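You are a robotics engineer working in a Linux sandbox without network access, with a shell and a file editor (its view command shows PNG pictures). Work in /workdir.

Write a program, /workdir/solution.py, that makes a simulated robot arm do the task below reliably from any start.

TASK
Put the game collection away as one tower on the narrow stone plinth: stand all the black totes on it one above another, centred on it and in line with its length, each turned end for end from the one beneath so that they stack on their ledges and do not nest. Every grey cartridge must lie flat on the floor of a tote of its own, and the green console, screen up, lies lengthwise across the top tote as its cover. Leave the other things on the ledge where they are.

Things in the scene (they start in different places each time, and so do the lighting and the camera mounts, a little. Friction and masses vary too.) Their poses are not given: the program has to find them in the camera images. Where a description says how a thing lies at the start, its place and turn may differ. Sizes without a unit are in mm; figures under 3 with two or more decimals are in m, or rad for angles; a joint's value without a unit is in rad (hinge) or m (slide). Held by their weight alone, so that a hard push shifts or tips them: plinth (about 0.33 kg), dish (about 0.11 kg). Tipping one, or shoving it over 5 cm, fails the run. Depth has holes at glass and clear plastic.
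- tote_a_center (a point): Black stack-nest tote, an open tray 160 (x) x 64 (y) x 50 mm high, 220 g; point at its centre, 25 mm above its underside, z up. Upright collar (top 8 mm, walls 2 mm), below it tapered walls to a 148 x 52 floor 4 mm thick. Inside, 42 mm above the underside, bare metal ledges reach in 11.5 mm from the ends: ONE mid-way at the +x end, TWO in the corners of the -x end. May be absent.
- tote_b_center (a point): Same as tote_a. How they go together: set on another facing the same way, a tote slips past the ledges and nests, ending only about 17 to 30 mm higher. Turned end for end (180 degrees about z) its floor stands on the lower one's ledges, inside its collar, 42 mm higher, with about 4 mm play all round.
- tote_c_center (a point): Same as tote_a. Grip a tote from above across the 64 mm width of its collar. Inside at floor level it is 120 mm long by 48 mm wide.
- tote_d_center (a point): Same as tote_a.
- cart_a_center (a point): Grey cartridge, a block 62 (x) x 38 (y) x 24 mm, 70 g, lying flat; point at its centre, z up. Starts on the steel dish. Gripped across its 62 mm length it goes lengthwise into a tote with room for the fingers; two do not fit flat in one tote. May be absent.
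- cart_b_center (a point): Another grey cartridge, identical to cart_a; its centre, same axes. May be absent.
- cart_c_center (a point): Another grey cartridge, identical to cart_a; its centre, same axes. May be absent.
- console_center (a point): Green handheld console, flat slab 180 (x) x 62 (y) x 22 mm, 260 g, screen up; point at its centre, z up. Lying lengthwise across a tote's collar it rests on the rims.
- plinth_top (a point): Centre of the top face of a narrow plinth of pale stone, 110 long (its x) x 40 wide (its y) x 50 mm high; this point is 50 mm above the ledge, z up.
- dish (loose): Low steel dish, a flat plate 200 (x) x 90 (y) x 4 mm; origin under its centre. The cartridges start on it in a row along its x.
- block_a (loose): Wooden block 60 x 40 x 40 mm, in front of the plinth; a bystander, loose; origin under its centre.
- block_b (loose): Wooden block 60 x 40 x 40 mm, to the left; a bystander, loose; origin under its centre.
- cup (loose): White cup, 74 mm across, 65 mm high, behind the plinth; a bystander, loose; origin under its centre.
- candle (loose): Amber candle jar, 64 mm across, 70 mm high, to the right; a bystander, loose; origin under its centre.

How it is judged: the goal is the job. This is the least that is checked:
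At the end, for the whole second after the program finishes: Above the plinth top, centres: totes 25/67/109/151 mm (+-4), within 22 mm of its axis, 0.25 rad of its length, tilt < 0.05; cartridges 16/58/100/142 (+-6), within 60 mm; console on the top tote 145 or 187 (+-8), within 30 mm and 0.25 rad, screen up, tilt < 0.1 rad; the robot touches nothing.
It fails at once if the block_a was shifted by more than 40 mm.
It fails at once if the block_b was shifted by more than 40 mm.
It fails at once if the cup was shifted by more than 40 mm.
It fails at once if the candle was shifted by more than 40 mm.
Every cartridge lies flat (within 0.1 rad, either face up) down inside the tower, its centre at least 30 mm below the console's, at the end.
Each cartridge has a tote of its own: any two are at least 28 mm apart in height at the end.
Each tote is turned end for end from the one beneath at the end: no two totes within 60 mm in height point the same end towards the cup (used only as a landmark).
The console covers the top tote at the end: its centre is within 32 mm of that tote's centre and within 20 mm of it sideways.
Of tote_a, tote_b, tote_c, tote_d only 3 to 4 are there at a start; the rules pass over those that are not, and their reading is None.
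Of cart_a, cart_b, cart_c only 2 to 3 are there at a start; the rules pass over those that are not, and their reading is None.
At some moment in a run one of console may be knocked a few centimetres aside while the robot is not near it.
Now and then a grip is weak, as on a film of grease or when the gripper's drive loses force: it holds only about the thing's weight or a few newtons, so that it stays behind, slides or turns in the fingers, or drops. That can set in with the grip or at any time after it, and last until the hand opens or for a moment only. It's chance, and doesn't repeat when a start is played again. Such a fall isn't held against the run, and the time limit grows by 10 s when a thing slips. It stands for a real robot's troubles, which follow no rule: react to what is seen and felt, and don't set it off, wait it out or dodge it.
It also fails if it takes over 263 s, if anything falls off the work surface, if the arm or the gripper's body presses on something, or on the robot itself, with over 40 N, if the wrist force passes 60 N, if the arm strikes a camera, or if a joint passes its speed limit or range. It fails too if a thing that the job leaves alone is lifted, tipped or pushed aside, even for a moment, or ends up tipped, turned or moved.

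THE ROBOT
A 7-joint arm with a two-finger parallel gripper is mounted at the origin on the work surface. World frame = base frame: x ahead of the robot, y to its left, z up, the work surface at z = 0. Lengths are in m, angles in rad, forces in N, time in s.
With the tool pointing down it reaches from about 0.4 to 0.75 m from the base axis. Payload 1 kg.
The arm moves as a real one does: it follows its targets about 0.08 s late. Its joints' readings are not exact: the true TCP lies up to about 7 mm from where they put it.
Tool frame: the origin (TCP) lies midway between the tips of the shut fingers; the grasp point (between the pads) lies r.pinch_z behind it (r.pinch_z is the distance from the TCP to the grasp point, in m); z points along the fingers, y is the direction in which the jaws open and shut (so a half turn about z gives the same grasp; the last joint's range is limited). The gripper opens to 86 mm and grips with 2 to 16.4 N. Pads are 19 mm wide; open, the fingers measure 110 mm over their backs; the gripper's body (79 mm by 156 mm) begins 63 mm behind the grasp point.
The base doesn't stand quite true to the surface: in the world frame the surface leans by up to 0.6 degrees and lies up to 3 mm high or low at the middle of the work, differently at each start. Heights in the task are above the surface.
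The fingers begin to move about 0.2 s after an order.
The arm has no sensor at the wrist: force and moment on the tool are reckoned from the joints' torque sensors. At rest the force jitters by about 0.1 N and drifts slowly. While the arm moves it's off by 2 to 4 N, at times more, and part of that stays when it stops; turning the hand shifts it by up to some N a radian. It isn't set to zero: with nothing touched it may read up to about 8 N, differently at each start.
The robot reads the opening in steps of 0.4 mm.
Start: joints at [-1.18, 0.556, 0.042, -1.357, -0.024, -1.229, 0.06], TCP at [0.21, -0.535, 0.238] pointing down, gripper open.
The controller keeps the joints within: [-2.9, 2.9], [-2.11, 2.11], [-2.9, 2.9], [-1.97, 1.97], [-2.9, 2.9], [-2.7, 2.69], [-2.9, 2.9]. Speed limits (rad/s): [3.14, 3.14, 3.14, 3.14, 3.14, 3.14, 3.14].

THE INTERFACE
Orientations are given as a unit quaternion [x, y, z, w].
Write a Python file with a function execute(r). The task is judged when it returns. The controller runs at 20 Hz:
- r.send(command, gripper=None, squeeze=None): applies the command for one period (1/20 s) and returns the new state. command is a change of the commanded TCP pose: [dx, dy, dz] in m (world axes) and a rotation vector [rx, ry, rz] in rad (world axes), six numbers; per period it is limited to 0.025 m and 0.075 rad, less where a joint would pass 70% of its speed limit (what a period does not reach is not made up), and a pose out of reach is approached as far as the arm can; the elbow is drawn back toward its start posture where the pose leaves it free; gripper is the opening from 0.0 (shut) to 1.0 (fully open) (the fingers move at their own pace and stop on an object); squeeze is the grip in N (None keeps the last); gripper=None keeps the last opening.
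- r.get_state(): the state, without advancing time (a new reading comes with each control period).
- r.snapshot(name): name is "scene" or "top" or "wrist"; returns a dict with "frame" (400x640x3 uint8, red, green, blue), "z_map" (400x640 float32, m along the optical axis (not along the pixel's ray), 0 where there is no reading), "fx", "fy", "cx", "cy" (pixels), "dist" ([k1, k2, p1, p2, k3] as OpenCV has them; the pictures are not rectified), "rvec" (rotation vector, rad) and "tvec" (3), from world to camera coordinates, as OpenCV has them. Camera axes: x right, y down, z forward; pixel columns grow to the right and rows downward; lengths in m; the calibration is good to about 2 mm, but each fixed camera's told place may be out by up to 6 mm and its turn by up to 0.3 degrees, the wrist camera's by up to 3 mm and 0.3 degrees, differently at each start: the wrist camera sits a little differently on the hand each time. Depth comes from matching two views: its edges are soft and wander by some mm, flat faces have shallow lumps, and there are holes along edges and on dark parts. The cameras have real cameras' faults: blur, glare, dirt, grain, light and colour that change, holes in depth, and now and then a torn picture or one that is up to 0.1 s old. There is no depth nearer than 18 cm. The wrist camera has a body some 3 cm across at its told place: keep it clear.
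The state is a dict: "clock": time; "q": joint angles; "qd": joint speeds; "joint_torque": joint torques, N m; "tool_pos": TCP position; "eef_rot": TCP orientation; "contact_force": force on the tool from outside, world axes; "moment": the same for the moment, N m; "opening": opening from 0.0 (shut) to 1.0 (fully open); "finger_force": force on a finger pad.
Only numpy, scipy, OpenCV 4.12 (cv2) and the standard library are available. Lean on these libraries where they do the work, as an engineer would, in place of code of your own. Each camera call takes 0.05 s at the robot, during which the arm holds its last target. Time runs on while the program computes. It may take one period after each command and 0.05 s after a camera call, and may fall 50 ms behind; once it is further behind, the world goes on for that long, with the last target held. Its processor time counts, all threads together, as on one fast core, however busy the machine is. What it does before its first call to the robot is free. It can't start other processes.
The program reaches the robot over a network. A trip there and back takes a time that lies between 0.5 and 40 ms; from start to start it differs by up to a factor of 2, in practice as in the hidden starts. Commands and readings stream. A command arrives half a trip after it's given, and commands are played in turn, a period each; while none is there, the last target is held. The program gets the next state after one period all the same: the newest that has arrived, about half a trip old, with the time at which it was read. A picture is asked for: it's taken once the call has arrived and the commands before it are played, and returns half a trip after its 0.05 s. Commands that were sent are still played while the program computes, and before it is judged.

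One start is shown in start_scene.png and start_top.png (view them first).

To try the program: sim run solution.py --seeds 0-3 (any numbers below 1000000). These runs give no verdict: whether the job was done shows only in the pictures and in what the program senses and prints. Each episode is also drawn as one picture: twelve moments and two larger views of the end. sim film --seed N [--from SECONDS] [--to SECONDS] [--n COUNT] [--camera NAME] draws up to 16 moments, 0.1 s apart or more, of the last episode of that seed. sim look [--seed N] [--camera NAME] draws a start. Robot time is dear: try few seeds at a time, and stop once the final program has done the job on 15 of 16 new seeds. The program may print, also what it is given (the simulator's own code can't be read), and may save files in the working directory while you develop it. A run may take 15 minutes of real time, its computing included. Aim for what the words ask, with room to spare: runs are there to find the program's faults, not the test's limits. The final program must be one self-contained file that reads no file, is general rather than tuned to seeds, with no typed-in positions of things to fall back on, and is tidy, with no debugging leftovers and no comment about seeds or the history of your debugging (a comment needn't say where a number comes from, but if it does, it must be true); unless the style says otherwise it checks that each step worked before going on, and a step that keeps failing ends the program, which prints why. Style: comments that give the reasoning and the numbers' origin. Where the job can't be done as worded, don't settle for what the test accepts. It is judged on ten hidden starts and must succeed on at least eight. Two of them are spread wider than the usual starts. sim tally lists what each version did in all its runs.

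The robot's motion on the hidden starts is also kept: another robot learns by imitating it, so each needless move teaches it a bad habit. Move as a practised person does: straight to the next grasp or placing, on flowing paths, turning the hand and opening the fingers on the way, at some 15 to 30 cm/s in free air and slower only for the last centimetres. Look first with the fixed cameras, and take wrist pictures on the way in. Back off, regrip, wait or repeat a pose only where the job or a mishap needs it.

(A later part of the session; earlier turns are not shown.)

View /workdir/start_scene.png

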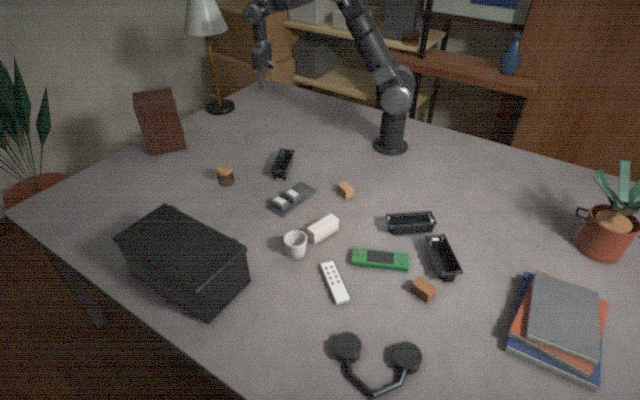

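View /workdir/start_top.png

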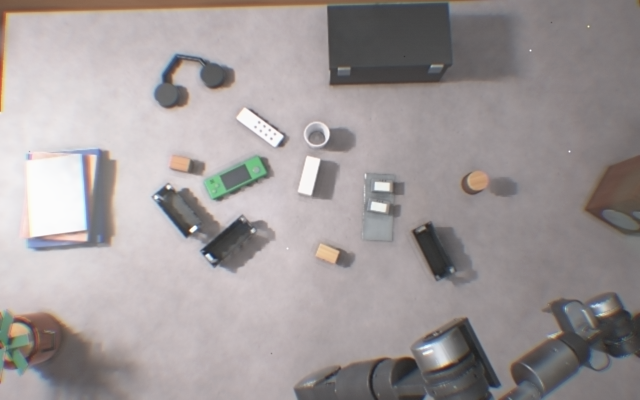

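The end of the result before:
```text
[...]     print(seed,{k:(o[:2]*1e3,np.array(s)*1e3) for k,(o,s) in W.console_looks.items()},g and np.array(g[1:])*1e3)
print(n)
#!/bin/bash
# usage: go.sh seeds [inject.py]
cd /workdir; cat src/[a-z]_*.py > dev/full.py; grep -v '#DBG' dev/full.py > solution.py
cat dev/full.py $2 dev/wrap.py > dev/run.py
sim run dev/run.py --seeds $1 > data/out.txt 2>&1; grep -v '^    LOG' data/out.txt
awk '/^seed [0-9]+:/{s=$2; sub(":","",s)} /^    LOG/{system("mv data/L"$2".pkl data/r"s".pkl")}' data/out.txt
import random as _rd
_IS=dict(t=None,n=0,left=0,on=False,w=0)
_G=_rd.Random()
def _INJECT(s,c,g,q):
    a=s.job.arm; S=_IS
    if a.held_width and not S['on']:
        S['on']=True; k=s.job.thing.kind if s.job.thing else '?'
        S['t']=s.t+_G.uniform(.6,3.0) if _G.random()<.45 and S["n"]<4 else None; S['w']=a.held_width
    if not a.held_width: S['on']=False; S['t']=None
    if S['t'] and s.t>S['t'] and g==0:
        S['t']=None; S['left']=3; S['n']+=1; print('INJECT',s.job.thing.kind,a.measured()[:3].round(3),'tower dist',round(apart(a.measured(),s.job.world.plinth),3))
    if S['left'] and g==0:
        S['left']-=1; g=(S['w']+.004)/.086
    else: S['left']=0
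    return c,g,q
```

```bash
cd /workdir; python3 - <<'E'
import sys; sys.path.insert(0,'dev'); from ed import *
between('src/c_survey.py','    mask = cv2.morphologyEx((green > strong / 2)','def label_cue','''    mask = cv2.morphologyEx((green > strong / 2).astype(np.uint8), cv2.MORPH_OPEN, np.ones((3, 3)))
    if strong < 0.05 or not mask.any():
        return None
    # The screen parts the two green ends, so patches up to 10 cm apart count as one.
    labels = cv2.connectedComponents(cv2.dilate(mask, np.ones((25, 25))))[1] * mask
    return rectangle(points[labels == np.bincount(labels[mask > 0]).argmax()])


''')
sub('src/g_world.py','''            if seen:
                self''','''            if seen and abs(seen[1] - SIZE["console"][0]) < 0.025:
                self''')
E
cat src/[a-z]_*.py > dev/full.py; grep -n "def label_cue" -B8 -A3 src/c_survey.py; python3 dev/t6.py
```

```text
138-    strong = np.sort(green, None)[-150]     # the console has some 400 green cells
139-    mask = cv2.morphologyEx((green > strong / 2).astype(np.uint8), cv2.MORPH_CLOSE, np.ones((7, 7)))
140-    if strong < 0.05 or not mask.any():
141-        return None
142-    labels = cv2.connectedComponents(mask)[1]
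143-    return rectangle(points[labels == np.bincount(labels[mask > 0]).argmax()])
144-
145-
146:def label_cue(view, p, reach):
147-    """Contrast of a cartridge's white label against its grey border, and the best pose.
148-
149-    The weakest of the four sides counts, which rules out any plain bright thing.
8 {'top': (array([-1.2,  0.5]), array([184.6,  68.7])), 'scene': (array([-18.8,  -8.4]), array([191.4,  62.6]))} [184.8  70.4]
9 {'top': (array([-0.4,  7.2]), array([178.2,  70.7])), 'scene': (array([-3.5, -4.3]), array([187.1,  75.1]))} [181.6  71.7]
10 {'top': (array([-4.9,  4.5]), array([182.5,  68.3])), 'scene': (array([-17.3,  -9.5]), array([187.1,  82.0]))} [176.6  68.4]
11 {'top': (array([-32.8,  18.4]), array([103.8,  71.6])), 'scene': (array([-17.8, -10.1]), array([184.6,  76.9]))} [71.0 61.0]
34 8 [None, None, None]
34 {'top': (array([-5.2, -3.6]), array([184.3,  69.8])), 'scene': (array([-6.7, -6.2]), array([193.3,  68.1]))} [186.3  68.2]
35 {'top': (array([-0.0,  2.0]), array([184.2,  66.1])), 'scene': (array([-15.5,   0.3]), array([194.7,  65.0]))} [76.0 60.0]
36 11 [array([-0.0,  3.3, -0.0]), array([ 0.1, -0.1, -0.5]), array([ 0.4,  1.0, -0.1])]
36 {'top': (array([32.0, 32.0]), array([90.5, 67.9])), 'scene': (array([-14.0, -18.0]), array([192.3,  67.9]))} [70.7 67.9]
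40 {'top': (array([ 1.2, -1.8]), array([184.9,  68.4])), 'scene': (array([-10.2, -13.1]), array([193.1,  69.7]))} [183.0  69.8]
41 {'top': (array([ 0.9, -3.3]), array([185.7,  69.1])), 'scene': (array([-10.9,  -5.5]), array([184.5,  87.8]))} [184.5  69.2]
42 {'top': (array([-1.4, -3.8]), array([187.2,  72.1])), 'scene': (array([-10.5,  -9.2]), array([199.9,  73.9]))} [188.6  74.0]
43 18 [array([ 0.0, -0.0,  0.0]), array([ 0.3,  0.1, -0.7]), array([ 1.0, -2.8, -2.8])]
43 {'top': (array([0.4, 1.8]), array([185.8,  71.2])), 'scene': (array([-14.7,  -6.3]), array([182.8,  76.2]))} [186.6  73.0]
44 12 [array([0.0, 0.0, 0.0]), array([-0.0,  0.0, -0.5]), array([0.2, 2.2, 0.3])]
44 18 [array([-0.0,  6.2, -0.2]), array([-0.1,  6.0, -0.9]), array([-0.0,  6.2, -0.4])]
44 19 [array([-0.1,  7.3, -0.5]), array([-0.0,  7.4, -1.6]), array([-0.1,  7.4, -0.6])]
44 20 [array([-0.1,  6.7, -0.3]), array([-0.0,  7.2, -0.6]), array([-0.1,  6.7, -0.3])]
44 21 [array([-0.0,  7.4, -0.2]), array([-0.1,  8.4, -0.5]), array([-0.1,  7.5, -0.1])]
44 23 [array([-0.0,  5.6, -0.2]), array([-0.3,  5.7, -0.2]), array([-0.0,  5.8, -0.6])]
44 24 [array([-0.0,  6.9, -0.2]), array([-0.0,  7.7, -0.4]), array([-0.0,  7.1, -0.2])]
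44 25 [array([-0.1,  8.1, -0.5]), array([-0.1,  7.6, -0.7]), array([-0.0,  8.2, -0.3])]
44 26 [array([ 0.0, -6.4, -0.6]), array([ 0.3, -6.3, -0.1]), array([ 0.0, -6.2, -0.5])]
44 27 [array([-0.1,  6.7, -0.8]), array([-0.2,  6.0, -0.6]), array([-0.0,  6.6, -0.7])]
44 {'top': (array([-4.0, -0.0]), array([188.2,  71.8])), 'scene': (array([-17.9,  -6.5]), array([187.2,  67.9]))} [187.3  72.7]
45 {'top': (array([-0.9,  1.2]), array([189.2,  69.4])), 'scene': (array([  2.3, -10.0]), array([181.4,  76.4]))} [189.7  69.7]
384
Traceback (most recent call last):
  File "<stdin>", line 2, in <module>
  File "/workdir/dev/ed.py", line 9, in between
    f='/workdir/src/'+f; s=open(f).read(); i=s.index(a); j=s.index(b,i) if b else len(s)
                           ~~~~^^^
FileNotFoundError: [Errno 2] No such file or directory: '/workdir/src/src/c_survey.py'
```

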